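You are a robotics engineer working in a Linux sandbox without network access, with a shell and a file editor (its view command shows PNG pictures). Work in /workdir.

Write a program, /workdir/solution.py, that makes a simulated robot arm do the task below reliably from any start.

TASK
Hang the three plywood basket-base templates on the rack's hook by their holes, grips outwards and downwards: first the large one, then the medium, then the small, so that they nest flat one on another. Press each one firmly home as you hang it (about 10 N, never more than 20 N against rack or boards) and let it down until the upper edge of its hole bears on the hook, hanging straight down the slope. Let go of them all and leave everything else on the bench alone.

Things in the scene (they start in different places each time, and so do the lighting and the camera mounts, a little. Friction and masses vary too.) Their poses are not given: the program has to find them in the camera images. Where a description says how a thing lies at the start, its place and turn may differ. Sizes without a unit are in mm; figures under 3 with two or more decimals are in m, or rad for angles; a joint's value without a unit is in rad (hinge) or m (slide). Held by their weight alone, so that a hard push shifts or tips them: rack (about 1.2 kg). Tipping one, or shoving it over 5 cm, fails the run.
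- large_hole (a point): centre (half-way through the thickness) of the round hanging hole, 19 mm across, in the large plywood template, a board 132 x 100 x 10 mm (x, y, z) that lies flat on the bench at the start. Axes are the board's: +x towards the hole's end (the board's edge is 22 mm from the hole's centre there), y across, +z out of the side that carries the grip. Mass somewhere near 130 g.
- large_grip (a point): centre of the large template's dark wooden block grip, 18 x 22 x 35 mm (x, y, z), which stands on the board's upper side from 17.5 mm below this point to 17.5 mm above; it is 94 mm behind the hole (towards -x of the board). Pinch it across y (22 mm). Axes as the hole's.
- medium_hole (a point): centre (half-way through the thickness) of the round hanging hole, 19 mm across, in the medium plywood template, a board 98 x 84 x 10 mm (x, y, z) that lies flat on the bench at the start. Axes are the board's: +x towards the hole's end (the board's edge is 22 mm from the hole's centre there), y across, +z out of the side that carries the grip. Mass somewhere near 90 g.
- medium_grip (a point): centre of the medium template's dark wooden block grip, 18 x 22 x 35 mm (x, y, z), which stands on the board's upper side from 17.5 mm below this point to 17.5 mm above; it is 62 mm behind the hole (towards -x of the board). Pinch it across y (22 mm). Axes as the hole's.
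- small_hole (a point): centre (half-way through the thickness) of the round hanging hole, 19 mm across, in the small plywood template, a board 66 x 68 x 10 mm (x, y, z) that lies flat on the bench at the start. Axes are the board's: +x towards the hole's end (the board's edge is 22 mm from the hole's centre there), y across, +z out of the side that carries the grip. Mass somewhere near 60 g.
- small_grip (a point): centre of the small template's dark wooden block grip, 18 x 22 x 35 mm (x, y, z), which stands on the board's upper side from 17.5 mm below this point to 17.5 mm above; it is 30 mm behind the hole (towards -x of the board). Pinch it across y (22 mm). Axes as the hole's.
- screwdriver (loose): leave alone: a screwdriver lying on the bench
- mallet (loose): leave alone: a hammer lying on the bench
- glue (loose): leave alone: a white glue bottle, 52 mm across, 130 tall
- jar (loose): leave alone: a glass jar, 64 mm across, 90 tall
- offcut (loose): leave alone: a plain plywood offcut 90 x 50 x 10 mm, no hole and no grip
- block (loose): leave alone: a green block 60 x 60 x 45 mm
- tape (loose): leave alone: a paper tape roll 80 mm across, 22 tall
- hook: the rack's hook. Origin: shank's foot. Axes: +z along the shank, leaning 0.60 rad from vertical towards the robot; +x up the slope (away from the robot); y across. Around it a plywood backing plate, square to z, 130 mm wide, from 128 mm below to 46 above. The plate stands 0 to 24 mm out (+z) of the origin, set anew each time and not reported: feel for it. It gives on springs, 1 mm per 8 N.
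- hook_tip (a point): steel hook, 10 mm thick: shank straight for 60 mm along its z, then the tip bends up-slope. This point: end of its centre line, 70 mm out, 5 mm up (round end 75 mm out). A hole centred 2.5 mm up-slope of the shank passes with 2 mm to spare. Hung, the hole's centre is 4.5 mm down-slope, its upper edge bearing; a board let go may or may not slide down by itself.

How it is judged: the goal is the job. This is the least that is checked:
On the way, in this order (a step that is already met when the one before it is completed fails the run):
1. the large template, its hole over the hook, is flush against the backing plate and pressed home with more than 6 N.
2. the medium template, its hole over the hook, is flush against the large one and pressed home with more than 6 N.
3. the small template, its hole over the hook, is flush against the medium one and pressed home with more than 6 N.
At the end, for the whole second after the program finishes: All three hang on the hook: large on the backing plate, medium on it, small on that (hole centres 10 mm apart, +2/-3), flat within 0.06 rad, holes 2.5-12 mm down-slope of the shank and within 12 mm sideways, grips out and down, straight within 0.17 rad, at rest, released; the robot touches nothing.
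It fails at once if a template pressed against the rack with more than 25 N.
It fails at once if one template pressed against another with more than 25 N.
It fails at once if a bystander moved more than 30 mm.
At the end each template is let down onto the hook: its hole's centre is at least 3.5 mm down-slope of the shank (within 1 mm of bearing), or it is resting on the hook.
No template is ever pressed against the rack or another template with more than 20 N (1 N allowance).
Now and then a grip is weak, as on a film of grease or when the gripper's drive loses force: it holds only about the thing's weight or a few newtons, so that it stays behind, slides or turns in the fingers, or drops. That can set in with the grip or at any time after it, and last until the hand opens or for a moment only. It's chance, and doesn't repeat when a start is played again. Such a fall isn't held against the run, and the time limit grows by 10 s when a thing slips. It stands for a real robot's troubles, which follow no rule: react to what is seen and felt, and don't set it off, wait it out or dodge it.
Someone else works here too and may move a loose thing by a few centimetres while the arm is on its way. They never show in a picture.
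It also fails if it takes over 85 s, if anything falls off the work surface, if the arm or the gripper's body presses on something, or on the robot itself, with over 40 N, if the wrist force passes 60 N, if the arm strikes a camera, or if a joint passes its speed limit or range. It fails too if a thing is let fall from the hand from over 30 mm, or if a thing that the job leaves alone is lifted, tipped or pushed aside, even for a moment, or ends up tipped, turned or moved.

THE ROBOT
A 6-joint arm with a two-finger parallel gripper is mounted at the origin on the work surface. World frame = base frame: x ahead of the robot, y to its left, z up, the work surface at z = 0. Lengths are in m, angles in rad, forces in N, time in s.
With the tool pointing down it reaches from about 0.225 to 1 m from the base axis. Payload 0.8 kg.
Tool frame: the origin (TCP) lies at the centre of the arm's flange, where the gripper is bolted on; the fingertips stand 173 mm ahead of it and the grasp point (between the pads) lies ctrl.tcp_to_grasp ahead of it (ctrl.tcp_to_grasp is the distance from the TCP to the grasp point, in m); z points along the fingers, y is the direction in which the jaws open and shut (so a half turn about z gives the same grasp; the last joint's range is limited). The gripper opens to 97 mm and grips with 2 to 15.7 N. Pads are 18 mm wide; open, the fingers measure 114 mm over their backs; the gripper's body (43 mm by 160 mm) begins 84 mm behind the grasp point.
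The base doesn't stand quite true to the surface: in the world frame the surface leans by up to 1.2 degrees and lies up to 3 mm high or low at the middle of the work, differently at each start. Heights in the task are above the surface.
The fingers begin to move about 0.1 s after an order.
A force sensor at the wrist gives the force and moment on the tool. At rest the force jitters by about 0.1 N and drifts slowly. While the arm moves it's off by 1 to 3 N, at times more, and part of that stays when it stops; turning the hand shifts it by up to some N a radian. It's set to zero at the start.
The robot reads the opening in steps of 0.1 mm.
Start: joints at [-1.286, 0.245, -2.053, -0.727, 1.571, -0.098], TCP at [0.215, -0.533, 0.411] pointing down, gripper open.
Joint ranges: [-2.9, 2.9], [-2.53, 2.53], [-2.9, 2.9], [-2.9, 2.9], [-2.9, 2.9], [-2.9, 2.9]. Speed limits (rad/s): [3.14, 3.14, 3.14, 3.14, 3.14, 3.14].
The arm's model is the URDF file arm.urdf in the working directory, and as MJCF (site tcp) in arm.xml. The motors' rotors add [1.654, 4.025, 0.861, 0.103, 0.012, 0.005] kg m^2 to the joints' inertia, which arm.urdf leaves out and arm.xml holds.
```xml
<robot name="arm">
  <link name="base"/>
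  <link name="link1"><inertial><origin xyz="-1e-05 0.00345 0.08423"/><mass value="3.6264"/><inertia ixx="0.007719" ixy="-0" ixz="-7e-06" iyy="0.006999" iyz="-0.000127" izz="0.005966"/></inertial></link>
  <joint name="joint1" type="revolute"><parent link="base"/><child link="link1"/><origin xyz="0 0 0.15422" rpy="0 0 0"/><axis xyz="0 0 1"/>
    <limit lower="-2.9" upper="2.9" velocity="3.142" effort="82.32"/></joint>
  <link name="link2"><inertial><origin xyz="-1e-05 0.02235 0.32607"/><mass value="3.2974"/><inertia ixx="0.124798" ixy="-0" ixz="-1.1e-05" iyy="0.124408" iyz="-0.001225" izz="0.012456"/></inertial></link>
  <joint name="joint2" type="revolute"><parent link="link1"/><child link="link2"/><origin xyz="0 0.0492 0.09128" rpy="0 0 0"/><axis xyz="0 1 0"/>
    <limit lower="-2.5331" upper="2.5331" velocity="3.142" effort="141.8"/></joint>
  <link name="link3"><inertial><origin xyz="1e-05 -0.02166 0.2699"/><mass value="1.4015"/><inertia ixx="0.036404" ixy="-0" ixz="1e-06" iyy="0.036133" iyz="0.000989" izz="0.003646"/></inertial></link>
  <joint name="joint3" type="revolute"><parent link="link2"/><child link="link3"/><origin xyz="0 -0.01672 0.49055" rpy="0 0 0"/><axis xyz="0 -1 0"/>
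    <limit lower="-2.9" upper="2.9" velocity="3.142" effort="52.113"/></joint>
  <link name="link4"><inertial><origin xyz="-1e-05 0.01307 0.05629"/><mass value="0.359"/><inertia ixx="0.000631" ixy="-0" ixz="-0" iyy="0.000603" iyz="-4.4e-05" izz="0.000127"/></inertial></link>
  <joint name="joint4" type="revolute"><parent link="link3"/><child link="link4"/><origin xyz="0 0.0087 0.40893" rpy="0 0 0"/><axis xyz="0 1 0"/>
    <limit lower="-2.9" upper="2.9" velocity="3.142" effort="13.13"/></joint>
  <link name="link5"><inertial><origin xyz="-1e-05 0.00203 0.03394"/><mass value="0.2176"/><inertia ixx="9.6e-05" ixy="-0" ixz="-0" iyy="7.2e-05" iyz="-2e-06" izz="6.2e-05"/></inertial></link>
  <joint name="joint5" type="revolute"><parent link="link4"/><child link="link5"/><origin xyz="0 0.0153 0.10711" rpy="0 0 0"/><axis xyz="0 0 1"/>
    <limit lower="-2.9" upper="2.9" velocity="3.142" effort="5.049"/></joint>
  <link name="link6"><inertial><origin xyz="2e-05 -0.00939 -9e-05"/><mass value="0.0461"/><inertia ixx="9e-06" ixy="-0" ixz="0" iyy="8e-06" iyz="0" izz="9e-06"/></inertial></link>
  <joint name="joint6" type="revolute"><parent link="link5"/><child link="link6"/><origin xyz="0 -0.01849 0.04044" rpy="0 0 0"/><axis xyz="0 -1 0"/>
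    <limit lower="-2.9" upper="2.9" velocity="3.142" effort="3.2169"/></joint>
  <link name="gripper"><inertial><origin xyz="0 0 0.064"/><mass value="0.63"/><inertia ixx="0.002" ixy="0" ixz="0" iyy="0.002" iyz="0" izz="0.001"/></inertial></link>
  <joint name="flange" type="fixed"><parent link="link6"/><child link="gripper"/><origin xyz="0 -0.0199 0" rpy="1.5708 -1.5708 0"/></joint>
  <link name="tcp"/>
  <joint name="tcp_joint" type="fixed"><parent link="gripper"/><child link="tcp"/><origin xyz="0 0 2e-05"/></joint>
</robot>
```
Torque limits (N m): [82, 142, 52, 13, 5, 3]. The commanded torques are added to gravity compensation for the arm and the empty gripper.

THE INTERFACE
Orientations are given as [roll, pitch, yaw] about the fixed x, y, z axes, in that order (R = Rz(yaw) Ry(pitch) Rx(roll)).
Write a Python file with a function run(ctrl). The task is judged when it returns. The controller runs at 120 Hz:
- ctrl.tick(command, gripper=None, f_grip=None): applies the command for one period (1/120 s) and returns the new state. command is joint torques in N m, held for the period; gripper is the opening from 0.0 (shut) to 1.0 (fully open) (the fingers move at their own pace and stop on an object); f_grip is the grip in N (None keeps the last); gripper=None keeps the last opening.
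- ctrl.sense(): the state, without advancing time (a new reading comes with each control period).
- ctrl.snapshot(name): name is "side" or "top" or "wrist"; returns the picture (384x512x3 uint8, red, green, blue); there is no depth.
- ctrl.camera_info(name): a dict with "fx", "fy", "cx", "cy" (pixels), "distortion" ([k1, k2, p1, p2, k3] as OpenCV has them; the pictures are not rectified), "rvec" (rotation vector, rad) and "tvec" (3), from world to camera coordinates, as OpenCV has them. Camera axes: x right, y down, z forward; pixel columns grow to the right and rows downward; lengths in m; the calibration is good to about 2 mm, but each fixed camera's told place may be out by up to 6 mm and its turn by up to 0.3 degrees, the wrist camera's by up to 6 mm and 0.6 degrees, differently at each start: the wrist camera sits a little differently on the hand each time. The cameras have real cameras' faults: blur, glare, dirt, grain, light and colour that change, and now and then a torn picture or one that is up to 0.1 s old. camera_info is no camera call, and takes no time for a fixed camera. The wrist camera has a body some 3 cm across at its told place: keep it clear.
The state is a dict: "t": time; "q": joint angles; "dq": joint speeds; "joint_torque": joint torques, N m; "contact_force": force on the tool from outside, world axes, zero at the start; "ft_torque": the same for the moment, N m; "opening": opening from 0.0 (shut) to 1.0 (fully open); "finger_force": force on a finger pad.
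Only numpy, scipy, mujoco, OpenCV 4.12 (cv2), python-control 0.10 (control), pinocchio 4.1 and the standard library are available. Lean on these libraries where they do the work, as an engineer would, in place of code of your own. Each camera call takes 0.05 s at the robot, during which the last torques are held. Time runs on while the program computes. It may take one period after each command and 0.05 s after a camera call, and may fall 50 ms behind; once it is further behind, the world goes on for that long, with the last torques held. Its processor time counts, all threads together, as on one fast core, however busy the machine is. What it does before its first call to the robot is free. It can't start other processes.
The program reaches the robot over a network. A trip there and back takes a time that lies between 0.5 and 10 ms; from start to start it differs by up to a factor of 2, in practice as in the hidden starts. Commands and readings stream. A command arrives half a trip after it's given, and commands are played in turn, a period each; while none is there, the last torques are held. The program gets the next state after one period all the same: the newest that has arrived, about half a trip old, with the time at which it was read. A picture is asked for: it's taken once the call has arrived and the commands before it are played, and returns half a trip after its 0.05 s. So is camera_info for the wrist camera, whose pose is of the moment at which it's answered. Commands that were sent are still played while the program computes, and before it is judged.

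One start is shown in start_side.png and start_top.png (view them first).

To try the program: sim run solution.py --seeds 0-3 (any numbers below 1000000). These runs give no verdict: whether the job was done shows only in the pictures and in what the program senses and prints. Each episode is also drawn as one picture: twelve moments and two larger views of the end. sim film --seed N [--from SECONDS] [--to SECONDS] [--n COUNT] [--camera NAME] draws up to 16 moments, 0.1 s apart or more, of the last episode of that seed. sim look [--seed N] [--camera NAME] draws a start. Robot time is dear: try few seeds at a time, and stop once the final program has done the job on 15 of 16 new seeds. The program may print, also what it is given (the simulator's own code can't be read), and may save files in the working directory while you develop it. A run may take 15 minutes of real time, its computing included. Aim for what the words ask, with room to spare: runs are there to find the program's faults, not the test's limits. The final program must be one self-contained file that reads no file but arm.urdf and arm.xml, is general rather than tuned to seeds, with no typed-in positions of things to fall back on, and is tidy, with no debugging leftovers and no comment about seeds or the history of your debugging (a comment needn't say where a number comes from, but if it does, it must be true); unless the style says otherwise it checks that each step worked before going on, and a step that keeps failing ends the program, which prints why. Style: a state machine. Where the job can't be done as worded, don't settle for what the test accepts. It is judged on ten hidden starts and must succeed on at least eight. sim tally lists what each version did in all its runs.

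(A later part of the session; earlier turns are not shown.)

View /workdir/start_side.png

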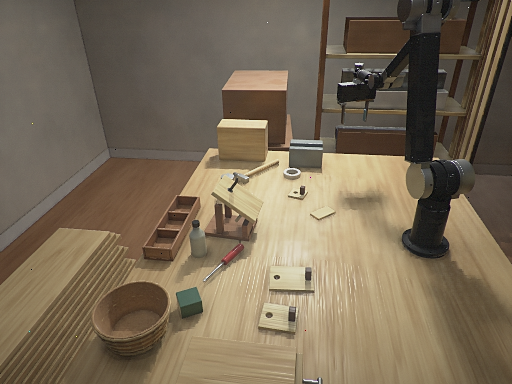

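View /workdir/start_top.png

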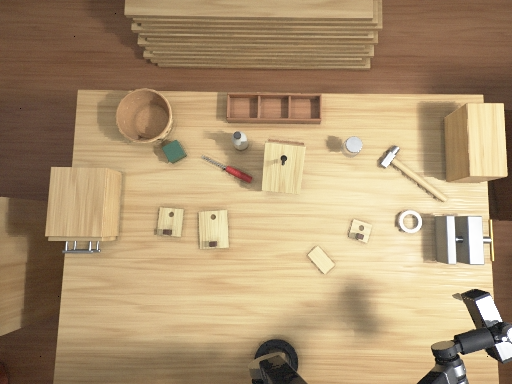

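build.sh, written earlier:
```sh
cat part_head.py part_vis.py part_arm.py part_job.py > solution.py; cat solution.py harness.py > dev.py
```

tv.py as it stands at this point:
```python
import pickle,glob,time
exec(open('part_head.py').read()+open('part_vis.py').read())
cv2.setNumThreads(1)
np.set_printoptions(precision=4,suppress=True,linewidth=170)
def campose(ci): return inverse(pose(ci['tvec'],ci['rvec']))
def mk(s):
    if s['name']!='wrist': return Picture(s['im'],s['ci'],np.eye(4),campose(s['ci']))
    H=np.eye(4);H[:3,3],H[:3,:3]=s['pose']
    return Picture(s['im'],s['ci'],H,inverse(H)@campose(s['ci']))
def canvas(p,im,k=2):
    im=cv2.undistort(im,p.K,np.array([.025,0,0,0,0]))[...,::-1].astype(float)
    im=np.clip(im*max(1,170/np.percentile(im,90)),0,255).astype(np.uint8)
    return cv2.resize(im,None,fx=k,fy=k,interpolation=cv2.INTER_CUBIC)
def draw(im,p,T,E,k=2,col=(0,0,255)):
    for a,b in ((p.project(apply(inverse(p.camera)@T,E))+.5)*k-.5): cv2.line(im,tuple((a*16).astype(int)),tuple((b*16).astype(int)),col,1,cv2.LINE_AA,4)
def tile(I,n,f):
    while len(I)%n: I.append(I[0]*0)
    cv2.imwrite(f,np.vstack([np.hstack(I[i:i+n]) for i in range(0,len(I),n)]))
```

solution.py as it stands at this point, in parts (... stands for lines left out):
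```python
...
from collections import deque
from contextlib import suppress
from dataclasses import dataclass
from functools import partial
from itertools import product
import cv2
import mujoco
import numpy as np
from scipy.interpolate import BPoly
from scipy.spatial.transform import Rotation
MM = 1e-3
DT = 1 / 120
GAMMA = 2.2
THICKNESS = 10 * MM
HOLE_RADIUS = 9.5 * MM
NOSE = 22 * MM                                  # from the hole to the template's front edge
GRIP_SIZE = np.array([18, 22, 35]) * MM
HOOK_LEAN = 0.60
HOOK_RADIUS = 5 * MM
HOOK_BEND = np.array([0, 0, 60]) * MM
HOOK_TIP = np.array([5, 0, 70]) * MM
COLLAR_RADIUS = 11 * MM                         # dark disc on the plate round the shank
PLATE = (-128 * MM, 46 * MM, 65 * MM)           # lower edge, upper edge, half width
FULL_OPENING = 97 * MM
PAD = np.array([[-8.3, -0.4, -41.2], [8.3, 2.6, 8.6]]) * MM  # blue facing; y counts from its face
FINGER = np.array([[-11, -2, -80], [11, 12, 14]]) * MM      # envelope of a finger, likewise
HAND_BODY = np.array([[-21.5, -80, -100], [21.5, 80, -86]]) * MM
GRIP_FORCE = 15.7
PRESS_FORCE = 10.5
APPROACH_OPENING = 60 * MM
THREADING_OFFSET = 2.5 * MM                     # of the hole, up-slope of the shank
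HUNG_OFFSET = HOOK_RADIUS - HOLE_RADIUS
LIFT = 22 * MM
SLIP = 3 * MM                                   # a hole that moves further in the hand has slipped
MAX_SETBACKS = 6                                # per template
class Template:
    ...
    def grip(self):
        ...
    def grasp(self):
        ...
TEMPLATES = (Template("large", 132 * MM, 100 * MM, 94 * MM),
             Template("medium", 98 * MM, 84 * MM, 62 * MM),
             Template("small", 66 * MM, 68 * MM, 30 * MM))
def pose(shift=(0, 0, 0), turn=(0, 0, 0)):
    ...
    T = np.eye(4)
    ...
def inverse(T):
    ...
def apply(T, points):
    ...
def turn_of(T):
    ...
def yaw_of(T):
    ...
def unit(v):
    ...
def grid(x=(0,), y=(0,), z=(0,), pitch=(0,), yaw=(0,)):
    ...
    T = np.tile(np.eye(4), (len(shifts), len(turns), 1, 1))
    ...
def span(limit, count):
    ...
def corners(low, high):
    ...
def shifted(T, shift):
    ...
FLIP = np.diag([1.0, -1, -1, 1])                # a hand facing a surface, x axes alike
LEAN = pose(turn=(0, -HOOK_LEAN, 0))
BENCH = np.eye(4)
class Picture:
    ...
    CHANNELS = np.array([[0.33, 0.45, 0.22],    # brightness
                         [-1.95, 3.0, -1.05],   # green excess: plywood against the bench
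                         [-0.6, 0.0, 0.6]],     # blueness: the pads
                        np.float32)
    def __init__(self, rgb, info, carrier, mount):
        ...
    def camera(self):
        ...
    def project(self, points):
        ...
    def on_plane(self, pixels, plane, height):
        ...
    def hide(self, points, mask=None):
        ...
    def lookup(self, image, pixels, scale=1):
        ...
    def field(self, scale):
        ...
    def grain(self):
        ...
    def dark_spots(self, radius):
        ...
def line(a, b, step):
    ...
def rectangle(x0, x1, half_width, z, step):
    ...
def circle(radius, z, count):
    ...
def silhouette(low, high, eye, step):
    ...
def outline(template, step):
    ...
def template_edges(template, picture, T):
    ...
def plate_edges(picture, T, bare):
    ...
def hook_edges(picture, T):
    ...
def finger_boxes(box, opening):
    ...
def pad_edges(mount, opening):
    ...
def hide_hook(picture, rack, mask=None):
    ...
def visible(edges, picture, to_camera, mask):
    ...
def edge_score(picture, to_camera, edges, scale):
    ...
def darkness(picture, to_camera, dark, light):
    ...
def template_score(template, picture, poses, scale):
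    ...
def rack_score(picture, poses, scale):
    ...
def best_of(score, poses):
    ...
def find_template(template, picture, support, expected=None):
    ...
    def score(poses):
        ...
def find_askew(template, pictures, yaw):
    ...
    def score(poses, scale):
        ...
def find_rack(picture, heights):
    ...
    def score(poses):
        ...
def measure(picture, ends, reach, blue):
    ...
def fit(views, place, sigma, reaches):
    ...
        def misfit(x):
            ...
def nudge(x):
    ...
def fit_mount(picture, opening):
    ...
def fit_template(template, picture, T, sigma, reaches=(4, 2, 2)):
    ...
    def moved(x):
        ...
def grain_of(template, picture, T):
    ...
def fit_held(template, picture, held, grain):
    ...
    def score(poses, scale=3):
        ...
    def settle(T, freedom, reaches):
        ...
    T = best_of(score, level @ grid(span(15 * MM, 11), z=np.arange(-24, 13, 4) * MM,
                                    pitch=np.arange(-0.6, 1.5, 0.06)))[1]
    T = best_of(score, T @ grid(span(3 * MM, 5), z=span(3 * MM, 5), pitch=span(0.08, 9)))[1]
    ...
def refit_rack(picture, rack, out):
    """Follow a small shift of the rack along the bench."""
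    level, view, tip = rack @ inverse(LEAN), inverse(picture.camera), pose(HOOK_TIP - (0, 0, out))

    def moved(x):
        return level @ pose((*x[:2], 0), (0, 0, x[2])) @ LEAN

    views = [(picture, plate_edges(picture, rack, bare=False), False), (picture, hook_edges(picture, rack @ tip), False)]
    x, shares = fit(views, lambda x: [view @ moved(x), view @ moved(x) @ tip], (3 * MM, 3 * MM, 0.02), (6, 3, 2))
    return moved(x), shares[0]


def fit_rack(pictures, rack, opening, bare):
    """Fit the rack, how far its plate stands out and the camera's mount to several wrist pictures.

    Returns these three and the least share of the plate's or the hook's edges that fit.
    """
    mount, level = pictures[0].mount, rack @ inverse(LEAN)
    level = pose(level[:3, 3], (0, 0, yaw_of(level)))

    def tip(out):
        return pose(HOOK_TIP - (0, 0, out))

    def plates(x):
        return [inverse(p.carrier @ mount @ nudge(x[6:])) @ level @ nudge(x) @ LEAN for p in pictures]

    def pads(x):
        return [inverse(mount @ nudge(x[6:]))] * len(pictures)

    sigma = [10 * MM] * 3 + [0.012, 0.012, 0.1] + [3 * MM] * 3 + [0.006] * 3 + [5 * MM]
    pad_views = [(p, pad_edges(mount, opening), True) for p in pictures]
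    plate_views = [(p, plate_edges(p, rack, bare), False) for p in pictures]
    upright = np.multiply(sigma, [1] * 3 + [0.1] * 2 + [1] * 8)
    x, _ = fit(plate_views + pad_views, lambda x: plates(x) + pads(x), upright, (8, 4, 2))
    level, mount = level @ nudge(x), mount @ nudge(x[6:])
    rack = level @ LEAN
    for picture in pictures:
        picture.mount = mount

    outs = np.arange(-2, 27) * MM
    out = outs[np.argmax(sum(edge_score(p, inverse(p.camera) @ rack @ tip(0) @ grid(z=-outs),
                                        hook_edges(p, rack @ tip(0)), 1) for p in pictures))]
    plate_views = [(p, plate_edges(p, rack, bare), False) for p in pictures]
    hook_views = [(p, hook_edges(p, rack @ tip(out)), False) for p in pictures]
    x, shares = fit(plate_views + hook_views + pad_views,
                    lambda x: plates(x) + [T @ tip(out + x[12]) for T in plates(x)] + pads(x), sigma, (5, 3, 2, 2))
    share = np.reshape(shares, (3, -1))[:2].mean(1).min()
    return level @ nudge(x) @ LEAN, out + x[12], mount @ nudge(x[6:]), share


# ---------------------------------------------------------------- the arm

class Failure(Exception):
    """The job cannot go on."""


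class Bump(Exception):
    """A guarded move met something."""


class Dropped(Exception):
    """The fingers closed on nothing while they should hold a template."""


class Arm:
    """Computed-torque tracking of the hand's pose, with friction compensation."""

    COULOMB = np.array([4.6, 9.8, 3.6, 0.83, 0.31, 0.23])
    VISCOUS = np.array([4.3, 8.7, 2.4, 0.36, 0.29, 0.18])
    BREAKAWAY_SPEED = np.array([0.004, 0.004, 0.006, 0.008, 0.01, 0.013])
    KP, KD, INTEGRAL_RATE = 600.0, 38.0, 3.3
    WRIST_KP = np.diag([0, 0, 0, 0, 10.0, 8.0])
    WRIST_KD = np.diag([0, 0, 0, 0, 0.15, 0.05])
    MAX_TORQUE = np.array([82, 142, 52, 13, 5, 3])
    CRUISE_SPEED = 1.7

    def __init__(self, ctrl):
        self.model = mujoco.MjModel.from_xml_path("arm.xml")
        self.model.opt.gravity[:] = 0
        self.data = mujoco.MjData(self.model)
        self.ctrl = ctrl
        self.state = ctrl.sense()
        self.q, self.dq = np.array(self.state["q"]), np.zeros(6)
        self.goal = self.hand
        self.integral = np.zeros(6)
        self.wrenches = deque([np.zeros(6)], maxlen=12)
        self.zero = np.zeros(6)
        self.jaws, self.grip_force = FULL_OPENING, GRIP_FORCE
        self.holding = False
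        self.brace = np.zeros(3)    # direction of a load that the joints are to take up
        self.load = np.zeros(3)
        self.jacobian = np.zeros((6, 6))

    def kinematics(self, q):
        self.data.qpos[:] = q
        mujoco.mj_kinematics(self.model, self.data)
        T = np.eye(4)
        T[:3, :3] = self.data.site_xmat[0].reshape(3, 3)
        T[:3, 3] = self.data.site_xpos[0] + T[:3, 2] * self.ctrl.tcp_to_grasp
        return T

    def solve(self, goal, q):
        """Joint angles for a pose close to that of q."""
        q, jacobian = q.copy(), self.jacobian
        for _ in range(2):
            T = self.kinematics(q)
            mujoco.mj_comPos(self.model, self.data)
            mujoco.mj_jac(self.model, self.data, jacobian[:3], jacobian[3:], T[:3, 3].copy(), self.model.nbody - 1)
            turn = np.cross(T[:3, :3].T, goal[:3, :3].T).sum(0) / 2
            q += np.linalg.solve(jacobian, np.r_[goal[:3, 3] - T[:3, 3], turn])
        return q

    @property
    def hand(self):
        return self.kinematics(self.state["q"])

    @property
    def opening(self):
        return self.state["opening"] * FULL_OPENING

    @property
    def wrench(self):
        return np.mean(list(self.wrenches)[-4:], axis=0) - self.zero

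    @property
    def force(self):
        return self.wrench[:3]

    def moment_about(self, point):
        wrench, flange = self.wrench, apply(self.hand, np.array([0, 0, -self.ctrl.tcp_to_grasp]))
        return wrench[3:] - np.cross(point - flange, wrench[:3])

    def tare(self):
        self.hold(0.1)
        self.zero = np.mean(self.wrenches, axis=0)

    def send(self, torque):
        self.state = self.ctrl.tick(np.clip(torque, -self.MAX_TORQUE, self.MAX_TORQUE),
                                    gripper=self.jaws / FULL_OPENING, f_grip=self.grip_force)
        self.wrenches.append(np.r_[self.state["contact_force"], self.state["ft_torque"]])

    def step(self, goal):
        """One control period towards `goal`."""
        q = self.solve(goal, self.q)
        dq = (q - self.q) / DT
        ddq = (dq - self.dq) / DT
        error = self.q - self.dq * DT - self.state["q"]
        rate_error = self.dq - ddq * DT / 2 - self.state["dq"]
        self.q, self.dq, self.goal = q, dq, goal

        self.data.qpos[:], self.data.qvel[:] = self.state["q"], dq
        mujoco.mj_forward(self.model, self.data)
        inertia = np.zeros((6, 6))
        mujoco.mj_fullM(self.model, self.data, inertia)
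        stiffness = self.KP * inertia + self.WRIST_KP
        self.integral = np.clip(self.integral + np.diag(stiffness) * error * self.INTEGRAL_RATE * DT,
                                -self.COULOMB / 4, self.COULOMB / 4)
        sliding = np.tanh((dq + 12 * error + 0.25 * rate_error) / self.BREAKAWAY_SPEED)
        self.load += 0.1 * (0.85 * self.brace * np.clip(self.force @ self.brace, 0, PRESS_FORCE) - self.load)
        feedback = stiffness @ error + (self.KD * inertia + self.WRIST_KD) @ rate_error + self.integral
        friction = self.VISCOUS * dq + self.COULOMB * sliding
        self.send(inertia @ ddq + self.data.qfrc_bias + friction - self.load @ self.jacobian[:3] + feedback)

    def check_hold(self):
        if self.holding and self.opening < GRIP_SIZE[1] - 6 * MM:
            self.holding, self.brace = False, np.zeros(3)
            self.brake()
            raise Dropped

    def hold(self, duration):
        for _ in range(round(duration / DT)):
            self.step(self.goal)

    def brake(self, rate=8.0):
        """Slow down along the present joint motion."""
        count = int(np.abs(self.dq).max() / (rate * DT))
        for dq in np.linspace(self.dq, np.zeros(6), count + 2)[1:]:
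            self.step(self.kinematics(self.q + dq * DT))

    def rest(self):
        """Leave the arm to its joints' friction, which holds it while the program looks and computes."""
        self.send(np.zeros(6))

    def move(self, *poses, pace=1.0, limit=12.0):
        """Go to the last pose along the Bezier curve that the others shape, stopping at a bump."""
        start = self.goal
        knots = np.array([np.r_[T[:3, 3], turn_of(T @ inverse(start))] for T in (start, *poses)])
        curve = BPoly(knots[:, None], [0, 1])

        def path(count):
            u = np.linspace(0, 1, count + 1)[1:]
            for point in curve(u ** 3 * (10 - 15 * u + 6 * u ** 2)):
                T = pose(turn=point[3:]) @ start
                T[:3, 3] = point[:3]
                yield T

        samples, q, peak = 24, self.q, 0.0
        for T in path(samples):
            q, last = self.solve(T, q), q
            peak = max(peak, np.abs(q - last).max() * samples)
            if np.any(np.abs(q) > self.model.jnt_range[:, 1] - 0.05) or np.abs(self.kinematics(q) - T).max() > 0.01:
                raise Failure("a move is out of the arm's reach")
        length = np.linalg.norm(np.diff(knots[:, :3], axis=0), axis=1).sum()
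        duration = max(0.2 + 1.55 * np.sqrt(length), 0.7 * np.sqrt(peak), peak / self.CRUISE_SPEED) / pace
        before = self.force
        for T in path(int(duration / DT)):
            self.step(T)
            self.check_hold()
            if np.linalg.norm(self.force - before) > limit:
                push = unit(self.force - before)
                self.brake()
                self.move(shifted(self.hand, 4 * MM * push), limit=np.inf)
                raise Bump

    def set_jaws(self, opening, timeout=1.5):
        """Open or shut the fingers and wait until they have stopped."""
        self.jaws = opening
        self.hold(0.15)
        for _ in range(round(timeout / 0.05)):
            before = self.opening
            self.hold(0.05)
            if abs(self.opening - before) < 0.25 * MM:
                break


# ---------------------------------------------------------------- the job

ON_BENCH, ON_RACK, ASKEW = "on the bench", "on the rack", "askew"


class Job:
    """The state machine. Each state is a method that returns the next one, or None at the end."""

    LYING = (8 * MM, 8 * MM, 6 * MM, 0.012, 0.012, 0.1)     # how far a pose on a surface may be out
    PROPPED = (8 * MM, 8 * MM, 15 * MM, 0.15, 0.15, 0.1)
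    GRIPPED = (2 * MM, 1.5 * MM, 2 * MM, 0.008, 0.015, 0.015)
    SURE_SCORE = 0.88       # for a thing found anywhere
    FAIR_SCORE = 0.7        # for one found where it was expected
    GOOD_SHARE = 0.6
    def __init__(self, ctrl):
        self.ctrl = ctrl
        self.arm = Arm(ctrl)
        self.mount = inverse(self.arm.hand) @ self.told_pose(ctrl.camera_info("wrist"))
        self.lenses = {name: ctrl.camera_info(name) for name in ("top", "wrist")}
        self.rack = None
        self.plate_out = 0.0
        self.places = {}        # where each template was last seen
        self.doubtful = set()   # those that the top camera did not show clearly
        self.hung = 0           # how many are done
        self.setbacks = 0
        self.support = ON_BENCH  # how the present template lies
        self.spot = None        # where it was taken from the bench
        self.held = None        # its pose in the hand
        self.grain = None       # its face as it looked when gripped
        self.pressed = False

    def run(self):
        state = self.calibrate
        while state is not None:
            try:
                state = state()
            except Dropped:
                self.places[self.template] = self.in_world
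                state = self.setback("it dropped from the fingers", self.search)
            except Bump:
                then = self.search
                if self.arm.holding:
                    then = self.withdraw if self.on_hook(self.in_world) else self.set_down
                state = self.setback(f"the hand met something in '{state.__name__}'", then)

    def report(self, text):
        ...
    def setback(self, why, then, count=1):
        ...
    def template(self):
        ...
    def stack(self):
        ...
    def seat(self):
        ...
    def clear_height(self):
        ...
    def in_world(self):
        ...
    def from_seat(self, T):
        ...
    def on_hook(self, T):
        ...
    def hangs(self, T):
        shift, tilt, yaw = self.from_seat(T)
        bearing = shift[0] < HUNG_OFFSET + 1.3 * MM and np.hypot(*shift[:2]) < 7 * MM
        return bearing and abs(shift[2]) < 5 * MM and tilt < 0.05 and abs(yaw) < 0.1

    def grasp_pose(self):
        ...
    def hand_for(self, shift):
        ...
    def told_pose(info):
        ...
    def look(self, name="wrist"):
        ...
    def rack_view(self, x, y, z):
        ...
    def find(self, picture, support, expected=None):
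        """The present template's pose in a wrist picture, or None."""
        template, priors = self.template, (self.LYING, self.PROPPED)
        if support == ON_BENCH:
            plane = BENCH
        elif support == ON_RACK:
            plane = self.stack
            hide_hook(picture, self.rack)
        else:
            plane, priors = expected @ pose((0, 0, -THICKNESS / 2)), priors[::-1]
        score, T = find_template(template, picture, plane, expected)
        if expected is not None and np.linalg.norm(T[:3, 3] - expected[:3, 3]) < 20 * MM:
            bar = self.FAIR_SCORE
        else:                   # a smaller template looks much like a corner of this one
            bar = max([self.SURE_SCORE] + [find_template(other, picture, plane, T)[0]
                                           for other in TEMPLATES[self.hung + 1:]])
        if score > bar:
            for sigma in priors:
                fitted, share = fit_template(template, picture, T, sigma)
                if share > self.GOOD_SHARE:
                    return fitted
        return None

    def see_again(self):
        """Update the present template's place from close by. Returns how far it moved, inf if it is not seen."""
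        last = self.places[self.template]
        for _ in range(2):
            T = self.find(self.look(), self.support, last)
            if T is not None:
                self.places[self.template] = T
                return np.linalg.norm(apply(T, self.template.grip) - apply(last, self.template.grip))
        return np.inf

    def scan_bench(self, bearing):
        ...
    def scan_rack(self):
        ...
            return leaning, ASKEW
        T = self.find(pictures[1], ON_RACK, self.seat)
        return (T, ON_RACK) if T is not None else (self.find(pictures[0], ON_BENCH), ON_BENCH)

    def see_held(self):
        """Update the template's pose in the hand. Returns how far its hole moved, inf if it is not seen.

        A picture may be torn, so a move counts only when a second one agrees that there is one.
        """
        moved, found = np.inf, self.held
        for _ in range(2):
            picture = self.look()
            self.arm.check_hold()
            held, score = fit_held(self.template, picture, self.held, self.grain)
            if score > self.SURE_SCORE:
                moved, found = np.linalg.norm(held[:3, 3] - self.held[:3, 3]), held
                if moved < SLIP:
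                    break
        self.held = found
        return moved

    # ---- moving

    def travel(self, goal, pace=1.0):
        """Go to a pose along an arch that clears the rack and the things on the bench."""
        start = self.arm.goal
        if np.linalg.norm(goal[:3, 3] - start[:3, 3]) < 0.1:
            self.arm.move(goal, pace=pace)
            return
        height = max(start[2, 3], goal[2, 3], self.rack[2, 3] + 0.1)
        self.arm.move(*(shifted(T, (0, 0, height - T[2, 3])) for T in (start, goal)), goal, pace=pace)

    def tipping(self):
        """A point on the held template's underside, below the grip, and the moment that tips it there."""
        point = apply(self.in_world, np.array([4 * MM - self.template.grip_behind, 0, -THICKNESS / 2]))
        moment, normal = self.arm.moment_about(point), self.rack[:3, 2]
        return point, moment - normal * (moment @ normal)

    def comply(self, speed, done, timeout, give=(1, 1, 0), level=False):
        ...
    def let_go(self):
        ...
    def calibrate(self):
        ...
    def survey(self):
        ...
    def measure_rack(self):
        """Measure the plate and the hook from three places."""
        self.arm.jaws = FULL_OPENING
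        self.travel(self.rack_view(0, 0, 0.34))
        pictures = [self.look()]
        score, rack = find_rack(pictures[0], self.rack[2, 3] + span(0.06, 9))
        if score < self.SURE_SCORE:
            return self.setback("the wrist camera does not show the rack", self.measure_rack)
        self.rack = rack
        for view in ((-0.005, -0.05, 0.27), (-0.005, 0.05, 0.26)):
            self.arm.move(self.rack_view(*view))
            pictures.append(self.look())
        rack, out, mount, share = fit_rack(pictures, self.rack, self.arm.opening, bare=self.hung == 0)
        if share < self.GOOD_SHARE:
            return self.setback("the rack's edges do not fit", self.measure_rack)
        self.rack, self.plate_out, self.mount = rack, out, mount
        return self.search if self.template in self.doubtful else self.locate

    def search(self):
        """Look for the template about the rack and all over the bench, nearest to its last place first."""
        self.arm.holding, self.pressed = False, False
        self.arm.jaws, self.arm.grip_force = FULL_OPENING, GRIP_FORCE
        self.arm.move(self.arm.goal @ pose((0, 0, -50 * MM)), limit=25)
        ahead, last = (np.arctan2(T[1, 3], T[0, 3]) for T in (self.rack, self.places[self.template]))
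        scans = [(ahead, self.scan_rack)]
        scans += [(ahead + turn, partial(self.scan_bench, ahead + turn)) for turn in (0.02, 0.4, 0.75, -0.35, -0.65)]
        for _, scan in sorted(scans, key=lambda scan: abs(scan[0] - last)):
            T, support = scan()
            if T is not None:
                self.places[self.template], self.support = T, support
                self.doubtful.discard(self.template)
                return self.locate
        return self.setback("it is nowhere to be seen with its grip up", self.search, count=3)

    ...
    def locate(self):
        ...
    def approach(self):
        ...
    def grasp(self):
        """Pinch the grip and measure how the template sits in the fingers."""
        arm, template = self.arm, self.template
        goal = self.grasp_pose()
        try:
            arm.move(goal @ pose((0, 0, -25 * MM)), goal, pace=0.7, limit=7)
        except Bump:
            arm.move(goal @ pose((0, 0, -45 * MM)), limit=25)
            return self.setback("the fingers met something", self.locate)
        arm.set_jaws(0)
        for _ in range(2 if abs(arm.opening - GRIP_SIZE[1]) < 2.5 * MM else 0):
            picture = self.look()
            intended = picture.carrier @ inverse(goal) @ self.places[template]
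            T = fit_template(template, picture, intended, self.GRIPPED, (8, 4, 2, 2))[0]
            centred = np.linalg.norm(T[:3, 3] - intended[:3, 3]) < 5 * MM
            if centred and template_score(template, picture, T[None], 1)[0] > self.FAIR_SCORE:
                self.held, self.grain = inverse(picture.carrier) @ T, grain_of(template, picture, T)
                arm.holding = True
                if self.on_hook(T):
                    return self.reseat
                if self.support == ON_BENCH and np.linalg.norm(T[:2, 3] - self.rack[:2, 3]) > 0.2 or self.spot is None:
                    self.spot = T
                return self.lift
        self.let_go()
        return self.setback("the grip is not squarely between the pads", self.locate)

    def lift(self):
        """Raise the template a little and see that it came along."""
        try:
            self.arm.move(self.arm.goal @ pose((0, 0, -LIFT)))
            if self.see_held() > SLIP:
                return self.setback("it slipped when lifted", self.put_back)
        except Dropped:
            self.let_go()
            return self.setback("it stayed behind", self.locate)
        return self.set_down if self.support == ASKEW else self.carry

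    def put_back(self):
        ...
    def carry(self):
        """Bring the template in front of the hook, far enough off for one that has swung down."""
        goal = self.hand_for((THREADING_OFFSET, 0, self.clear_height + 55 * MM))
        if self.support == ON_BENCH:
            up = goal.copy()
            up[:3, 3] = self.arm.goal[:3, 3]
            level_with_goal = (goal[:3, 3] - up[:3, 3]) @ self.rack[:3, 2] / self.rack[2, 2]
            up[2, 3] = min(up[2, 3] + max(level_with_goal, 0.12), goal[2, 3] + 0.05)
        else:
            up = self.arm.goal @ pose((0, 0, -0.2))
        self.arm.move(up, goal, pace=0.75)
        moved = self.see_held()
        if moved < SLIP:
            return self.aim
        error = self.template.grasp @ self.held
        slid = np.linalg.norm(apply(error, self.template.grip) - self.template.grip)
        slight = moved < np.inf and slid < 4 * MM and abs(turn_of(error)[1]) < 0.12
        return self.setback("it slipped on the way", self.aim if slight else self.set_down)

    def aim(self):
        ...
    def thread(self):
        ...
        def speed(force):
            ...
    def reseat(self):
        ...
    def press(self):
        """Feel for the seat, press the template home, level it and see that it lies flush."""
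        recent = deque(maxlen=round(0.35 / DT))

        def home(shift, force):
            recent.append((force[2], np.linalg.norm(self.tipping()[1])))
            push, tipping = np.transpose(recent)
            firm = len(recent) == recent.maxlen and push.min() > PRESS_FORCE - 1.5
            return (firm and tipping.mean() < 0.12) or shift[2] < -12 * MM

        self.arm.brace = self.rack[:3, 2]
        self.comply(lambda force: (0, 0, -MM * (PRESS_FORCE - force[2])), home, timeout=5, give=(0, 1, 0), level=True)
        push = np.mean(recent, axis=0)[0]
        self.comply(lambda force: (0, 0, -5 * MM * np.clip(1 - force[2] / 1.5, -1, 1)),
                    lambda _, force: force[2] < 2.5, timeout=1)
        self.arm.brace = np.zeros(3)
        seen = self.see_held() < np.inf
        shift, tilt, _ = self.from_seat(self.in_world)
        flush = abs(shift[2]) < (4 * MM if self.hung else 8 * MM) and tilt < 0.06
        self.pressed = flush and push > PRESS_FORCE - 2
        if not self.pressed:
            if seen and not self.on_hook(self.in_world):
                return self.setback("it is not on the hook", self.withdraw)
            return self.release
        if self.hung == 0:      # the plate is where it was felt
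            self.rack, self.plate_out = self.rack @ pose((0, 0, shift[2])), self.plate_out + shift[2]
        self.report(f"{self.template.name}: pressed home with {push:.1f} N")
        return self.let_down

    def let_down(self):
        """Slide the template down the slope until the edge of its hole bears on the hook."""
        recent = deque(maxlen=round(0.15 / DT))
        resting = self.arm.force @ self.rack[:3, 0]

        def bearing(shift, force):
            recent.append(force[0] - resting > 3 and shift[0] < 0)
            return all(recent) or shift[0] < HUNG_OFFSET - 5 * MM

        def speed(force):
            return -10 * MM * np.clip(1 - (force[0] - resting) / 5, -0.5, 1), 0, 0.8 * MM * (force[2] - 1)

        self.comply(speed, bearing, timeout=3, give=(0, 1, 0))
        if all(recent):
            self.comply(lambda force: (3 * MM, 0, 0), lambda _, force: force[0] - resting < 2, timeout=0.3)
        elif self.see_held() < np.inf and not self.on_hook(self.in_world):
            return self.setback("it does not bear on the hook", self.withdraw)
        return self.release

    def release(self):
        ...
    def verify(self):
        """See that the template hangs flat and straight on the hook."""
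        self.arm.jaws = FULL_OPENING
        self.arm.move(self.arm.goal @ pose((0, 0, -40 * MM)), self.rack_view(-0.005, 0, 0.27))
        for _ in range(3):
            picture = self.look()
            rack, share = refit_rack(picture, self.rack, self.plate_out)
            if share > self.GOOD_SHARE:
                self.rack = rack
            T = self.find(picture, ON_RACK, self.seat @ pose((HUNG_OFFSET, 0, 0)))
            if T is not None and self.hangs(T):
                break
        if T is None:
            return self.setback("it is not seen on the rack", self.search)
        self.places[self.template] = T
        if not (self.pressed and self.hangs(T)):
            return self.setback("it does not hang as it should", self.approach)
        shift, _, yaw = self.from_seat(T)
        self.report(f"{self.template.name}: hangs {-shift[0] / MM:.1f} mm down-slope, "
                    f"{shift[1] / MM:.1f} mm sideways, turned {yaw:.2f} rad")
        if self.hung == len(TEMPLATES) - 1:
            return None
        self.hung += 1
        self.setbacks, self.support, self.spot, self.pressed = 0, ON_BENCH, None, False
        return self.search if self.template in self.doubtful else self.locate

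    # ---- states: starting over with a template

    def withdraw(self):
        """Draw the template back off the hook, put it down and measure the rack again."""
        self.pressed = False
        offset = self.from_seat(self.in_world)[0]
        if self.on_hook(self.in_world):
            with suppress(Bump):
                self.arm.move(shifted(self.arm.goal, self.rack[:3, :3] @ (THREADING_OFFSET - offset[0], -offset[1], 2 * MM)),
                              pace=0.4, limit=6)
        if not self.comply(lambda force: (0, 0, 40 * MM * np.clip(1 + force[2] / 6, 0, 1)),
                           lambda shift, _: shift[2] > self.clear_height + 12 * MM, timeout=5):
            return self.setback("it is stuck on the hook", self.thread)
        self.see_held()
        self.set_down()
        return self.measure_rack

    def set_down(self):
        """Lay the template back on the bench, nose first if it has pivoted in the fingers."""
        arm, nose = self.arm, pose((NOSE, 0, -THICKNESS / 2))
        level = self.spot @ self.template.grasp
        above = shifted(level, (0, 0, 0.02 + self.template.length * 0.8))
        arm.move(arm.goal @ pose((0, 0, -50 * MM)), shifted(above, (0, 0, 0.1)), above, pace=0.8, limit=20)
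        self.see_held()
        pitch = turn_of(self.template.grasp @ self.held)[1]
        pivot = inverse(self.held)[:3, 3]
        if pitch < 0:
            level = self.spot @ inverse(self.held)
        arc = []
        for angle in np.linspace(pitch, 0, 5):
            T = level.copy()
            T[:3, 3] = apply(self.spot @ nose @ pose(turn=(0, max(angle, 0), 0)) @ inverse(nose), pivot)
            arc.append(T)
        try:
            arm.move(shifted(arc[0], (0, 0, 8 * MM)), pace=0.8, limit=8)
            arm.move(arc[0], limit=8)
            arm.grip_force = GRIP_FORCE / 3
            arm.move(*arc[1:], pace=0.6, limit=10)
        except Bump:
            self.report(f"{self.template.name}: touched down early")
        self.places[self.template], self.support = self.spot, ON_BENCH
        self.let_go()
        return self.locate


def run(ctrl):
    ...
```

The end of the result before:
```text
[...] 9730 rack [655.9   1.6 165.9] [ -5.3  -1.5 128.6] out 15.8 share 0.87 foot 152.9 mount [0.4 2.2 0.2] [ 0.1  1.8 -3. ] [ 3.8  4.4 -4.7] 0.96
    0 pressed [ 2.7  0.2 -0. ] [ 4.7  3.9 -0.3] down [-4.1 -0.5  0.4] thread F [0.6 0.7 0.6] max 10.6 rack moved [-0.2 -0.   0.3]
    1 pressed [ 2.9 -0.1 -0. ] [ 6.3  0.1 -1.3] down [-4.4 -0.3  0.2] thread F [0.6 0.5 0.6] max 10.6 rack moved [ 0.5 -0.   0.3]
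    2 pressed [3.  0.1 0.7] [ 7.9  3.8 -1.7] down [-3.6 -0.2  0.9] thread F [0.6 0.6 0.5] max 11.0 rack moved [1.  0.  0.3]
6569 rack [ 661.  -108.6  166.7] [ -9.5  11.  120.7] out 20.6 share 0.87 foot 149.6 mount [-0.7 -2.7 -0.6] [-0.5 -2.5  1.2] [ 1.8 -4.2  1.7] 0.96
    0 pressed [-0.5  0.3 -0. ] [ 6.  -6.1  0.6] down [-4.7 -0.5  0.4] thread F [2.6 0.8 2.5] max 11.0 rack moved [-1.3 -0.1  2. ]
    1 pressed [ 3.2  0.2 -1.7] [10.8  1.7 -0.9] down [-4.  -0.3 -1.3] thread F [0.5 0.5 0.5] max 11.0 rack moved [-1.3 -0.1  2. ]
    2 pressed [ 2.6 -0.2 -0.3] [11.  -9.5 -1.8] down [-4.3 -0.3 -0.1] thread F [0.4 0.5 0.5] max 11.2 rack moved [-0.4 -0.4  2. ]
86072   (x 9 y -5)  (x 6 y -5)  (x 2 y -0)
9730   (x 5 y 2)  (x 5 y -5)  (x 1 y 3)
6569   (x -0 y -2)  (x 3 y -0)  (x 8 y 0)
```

```bash
cd /workdir; python - <<'E'
s=open('part_job.py').read()
def rep(a,b,new):
    global s
    assert a in s and b in s
    s=s.replace(s[s.index(a):s.index(b)],new)
def sub(a,b):
    global s
    assert a in s,a
    s=s.replace(a,b)
sub("GOOD_SHARE = 0.6","GOOD_SHARE = 0.55       # of a model's edges that must fit")
rep("        self.rack = None\n","    def run(self):",'''        self.rack = None
        self.plate_out = 0.0        # how far the plate stands out from the shank's foot
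        self.rack_in_doubt = True
        self.places = {}            # where each template was last seen
        self.doubtful = set()       # those that the top camera did not show clearly
        self.hung = 0               # how many are done
        self.begin_template()

    def begin_template(self):
        self.setbacks = 0
        self.support = ON_BENCH     # how the present template lies
        self.spot = None            # a free place for it on the bench
        self.held = None            # its pose in the hand
        self.grain = None           # its face as it looked when gripped
        self.pressed = False        # it was pressed home
        self.bearing = False        # it was felt to bear on the hook

''')
sub("        self.setbacks, self.support, self.spot, self.pressed = 0, ON_BENCH, None, False\n","        self.begin_template()\n")
sub("                then = self.search\n","                then = self.measure_rack if self.rack_in_doubt else self.search\n")
sub("        self.rack, self.plate_out, self.mount = rack, out, mount\n","        self.rack, self.plate_out, self.mount, self.rack_in_doubt = rack, out, mount, False\n")
sub('''        bearing = shift[0] < HUNG_OFFSET + 1.3 * MM and np.hypot(*shift[:2]) < 7 * MM
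        return bearing and''','''        down = shift[0] < HUNG_OFFSET + (2 * MM if self.bearing else 0.7 * MM) and np.hypot(*shift[:2]) < 7 * MM
        return down and''')
sub("        if all(recent):\n            self.comply","        self.bearing = all(recent)\n        if self.bearing:\n            self.comply")
rep("        if expected is not None and np.linalg.norm(T[:3, 3]","    def see_again",'''        as_expected = expected is not None and np.linalg.norm(T[:3, 3] - expected[:3, 3]) < 20 * MM
        if score < (self.FAIR_SCORE if as_expected else self.SURE_SCORE):
            return None
        if support == ON_BENCH:
            for smaller in TEMPLATES[self.hung + 1:]:       # these look much like a part of this one
                rival, place = find_template(smaller, picture, plane, T)
                if rival > score and np.linalg.norm(place[:3, 3] - T[:3, 3]) < 50 * MM:
                    return None
        for sigma in priors:
            fitted, share = fit_template(template, picture, T, sigma)
            if share > self.GOOD_SHARE:
                return fitted
        return None

''')
rep("    def travel","    def tipping",'''    def travel(self, goal):
        """Go to a pose along an arch that clears the rack and the things on the bench."""
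        start, arch = self.arm.goal, []
        if np.linalg.norm(goal[:3, 3] - start[:3, 3]) > 0.1:
            height = max(start[2, 3], goal[2, 3], self.rack[2, 3] + 0.1)
            arch = [shifted(T, (0, 0, height - T[2, 3])) for T in (start, goal)]
        self.arm.move(*arch, goal)

''')
sub('''        for _ in range(2 if abs(arm.opening - GRIP_SIZE[1]) < 2.5 * MM else 0):
''','''        if abs(arm.opening - GRIP_SIZE[1]) > 2.5 * MM:
            self.let_go()
            return self.setback("the fingers did not close on the grip", self.locate)
        for _ in range(2):
''')
sub('''                if self.support == ON_BENCH and np.linalg.norm(T[:2, 3] - self.rack[:2, 3]) > 0.2 or self.spot is None:
''','''                in_the_open = self.support == ON_BENCH and np.linalg.norm(T[:2, 3] - self.rack[:2, 3]) > 0.2
                if in_the_open or self.spot is None:
''')
rep("    def withdraw","        if not self.comply(lambda force: (0, 0, 40",'''    def withdraw(self):
        """Draw the template back off the hook, to put it down and measure the rack again."""
        self.pressed = False
        if self.on_hook(self.in_world):
            x, y, _ = self.from_seat(self.in_world)[0]
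            free = shifted(self.arm.goal, self.rack[:3, :3] @ (THREADING_OFFSET - x, -y, 2 * MM))
            with suppress(Bump):
                self.arm.move(free, pace=0.4, limit=6)
''')
sub('''        self.see_held()
        self.set_down()
        return self.measure_rack
''','''        self.rack_in_doubt = True
        return self.set_down
''')
sub('''            self.report(f"{self.template.name}: touched down early")
''','''            if arm.hand[2, 3] - arc[-1][2, 3] > 20 * MM:
                arm.grip_force = GRIP_FORCE
                return self.setback("it met something on the way down", self.set_down)
''')
sub('''        self.let_go()
        return self.locate


def run''','''        self.let_go()
        return self.measure_rack if self.rack_in_doubt else self.locate


def run''')
sub('''        self.arm.holding, self.pressed = False, False
        self.arm.jaws, self.arm.grip_force = FULL_OPENING, GRIP_FORCE''','''        self.pressed = False
        self.arm.jaws, self.arm.grip_force = FULL_OPENING, GRIP_FORCE''')
sub('''        if not self.pressed:
            if seen''','''        self.bearing = False
        if not self.pressed:
            if seen''')
sub("A picture may be torn, so a move counts only when a second one agrees that there is one.","A picture may be torn, so one that shows a slip, or nothing, is taken again.")
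open('part_job.py','w').write(s)
s=open('part_vis.py').read()
sub("    views = [(picture, plate_edges(picture, rack, bare=False), False), (picture, hook_edges(picture, rack @ tip), False)]","    views = [(picture, edges, False)\n             for edges in (plate_edges(picture, rack, bare=False), hook_edges(picture, rack @ tip))]")
sub('"""Follow a small shift of the rack along the bench."""','"""Follow a small shift of the rack along the bench. Returns its pose and the share of edges that fit."""')
open('part_vis.py','w').write(s)
s=open('part_arm.py').read()
sub("        sliding = np.tanh(","        # Friction is met in the direction in which the joint should go, also from standstill.\n        sliding = np.tanh(")
open('part_arm.py','w').write(s)
E
sh build.sh; awk 'length>120' solution.py; sim run solution.py --seeds 100-107
```

```text
seed 100: ran (55.15 s, 1.36 s of it while the program computed)
  peaks (forces smoothed over 0.04 s; joint_speed as a share of its limit): {'wrist_N': 10.38, 'joint_speed': 0.55}
  printed:
     17.3 s  large: pressed home with 10.2 N
     20.3 s  large: hangs 4.5 mm down-slope, 0.9 mm sideways, turned 0.01 rad
     25.1 s  medium: it slipped when lifted
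     36.7 s  medium: pressed home with 10.1 N
     39.9 s  medium: hangs 4.3 mm down-slope, 0.5 mm sideways, turned 0.00 rad
     50.8 s  small: pressed home with 9.5 N
     53.8 s  small: hangs 4.1 mm down-slope, 0.4 mm sideways, turned -0.00 rad
     53.8 s  all three templates hang on the hook
seed 101: ran (50.67 s, 1.17 s of it while the program computed)
  peaks (forces smoothed over 0.04 s; joint_speed as a share of its limit): {'wrist_N': 9.93, 'joint_speed': 0.55}
  printed:
     16.7 s  large: pressed home with 10.0 N
     20.0 s  large: hangs 4.3 mm down-slope, -0.2 mm sideways, turned 0.00 rad
     32.4 s  medium: pressed home with 10.4 N
     35.4 s  medium: hangs 4.2 mm down-slope, -0.2 mm sideways, turned -0.00 rad
     46.0 s  small: pressed home with 10.2 N
     49.3 s  small: hangs 4.0 mm down-slope, 0.1 mm sideways, turned -0.00 rad
     49.3 s  all three templates hang on the hook
seed 102: ran (50.46 s, 1.11 s of it while the program computed)
  peaks (forces smoothed over 0.04 s; joint_speed as a share of its limit): {'wrist_N': 10.37, 'joint_speed': 0.55}; upsets: ['large was moved 26 mm at 6.0 s']
  printed:
     16.8 s  large: pressed home with 10.0 N
     19.9 s  large: hangs 4.6 mm down-slope, -0.3 mm sideways, turned -0.00 rad
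     31.6 s  medium: pressed home with 10.2 N
     34.8 s  medium: hangs 4.4 mm down-slope, -0.2 mm sideways, turned 0.00 rad
     45.8 s  small: pressed home with 10.4 N
     49.1 s  small: hangs 4.4 mm down-slope, 0.3 mm sideways, turned 0.01 rad
     49.1 s  all three templates hang on the hook
seed 103: ran (68.5 s, 1.61 s of it while the program computed)
  peaks (forces smoothed over 0.04 s; joint_speed as a share of its limit): {'wrist_N': 9.93, 'joint_speed': 0.55}; upsets: ['large was moved 18 mm at 5.7 s']
  printed:
      9.8 s  large: it slipped when lifted
     18.5 s  large: it slipped before the hook
     35.1 s  large: pressed home with 10.1 N
     38.4 s  large: hangs 4.6 mm down-slope, 1.4 mm sideways, turned 0.01 rad
     49.5 s  medium: pressed home with 10.0 N
     52.6 s  medium: hangs 4.5 mm down-slope, -0.1 mm sideways, turned 0.00 rad
     63.9 s  small: pressed home with 10.3 N
     67.1 s  small: hangs 4.3 mm down-slope, -0.3 mm sideways, turned -0.00 rad
     67.1 s  all three templates hang on the hook
seed 104: ran (51.2 s, 1.12 s of it while the program computed)
  peaks (forces smoothed over 0.04 s; joint_speed as a share of its limit): {'wrist_N': 10.06, 'joint_speed': 0.55}
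  printed:
     17.7 s  large: pressed home with 9.8 N
     21.0 s  large: hangs 4.6 mm down-slope, 0.3 mm sideways, turned 0.01 rad
     32.6 s  medium: pressed home with 10.0 N
     35.9 s  medium: hangs 4.3 mm down-slope, -0.0 mm sideways, turned 0.00 rad
     46.6 s  small: pressed home with 10.2 N
     49.8 s  small: hangs 4.3 mm down-slope, -0.1 mm sideways, turned 0.00 rad
     49.8 s  all three templates hang on the hook
seed 105: ran (49.23 s, 1.21 s of it while the program computed)
  peaks (forces smoothed over 0.04 s; joint_speed as a share of its limit): {'wrist_N': 9.67, 'joint_speed': 0.55}; upsets: ['large was moved 29 mm at 6.3 s']
  printed:
     16.7 s  large: pressed home with 9.9 N
     19.8 s  large: hangs 4.3 mm down-slope, 0.3 mm sideways, turned 0.00 rad
     30.8 s  medium: pressed home with 9.7 N
     33.9 s  medium: hangs 4.3 mm down-slope, 0.0 mm sideways, turned 0.00 rad
     44.8 s  small: pressed home with 9.6 N
     47.9 s  small: hangs 4.4 mm down-slope, 0.4 mm sideways, turned 0.00 rad
     47.9 s  all three templates hang on the hook
seed 106: ran (51.09 s, 1.16 s of it while the program computed)
  peaks (forces smoothed over 0.04 s; joint_speed as a share of its limit): {'wrist_N': 10.1, 'joint_speed': 0.55}
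  printed:
     17.4 s  large: pressed home with 10.3 N
     20.7 s  large: hangs 4.8 mm down-slope, 0.7 mm sideways, turned 0.01 rad
     31.9 s  medium: pressed home with 10.5 N
     35.1 s  medium: hangs 4.9 mm down-slope, -0.1 mm sideways, turned 0.00 rad
     46.4 s  small: pressed home with 10.2 N
     49.7 s  small: hangs 4.6 mm down-slope, -0.4 mm sideways, turned -0.01 rad
     49.7 s  all three templates hang on the hook
seed 107: ran (69.25 s, 1.31 s of it while the program computed)
  peaks (forces smoothed over 0.04 s; joint_speed as a share of its limit): {'wrist_N': 10.56, 'joint_speed': 0.55}
  printed:
     17.2 s  large: pressed home with 10.1 N
     20.5 s  large: hangs 4.4 mm down-slope, -0.2 mm sideways, turned 0.01 rad
     31.8 s  medium: pressed home with 10.3 N
     34.9 s  medium: hangs 4.3 mm down-slope, -0.4 mm sideways, turned -0.00 rad
     41.4 s  small: it slipped on the way
     51.1 s  small: it slipped on the way
     64.8 s  small: pressed home with 10.5 N
     67.9 s  small: hangs 4.2 mm down-slope, 0.2 mm sideways, turned 0.00 rad
     67.9 s  all three templates hang on the hook
seed 100 drawn, picture: /workdir/pics/film_53_100.png
seed 101 drawn, picture: /workdir/pics/film_53_101.png
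seed 102 drawn, picture: /workdir/pics/film_53_102.png
seed 103 drawn, picture: /workdir/pics/film_53_103.png
seed 104 drawn, picture: /workdir/pics/film_53_104.png
seed 105 drawn, picture: /workdir/pics/film_53_105.png
seed 106 drawn, picture: /workdir/pics/film_53_106.png
seed 107 drawn, picture: /workdir/pics/film_53_107.png
8 run
```

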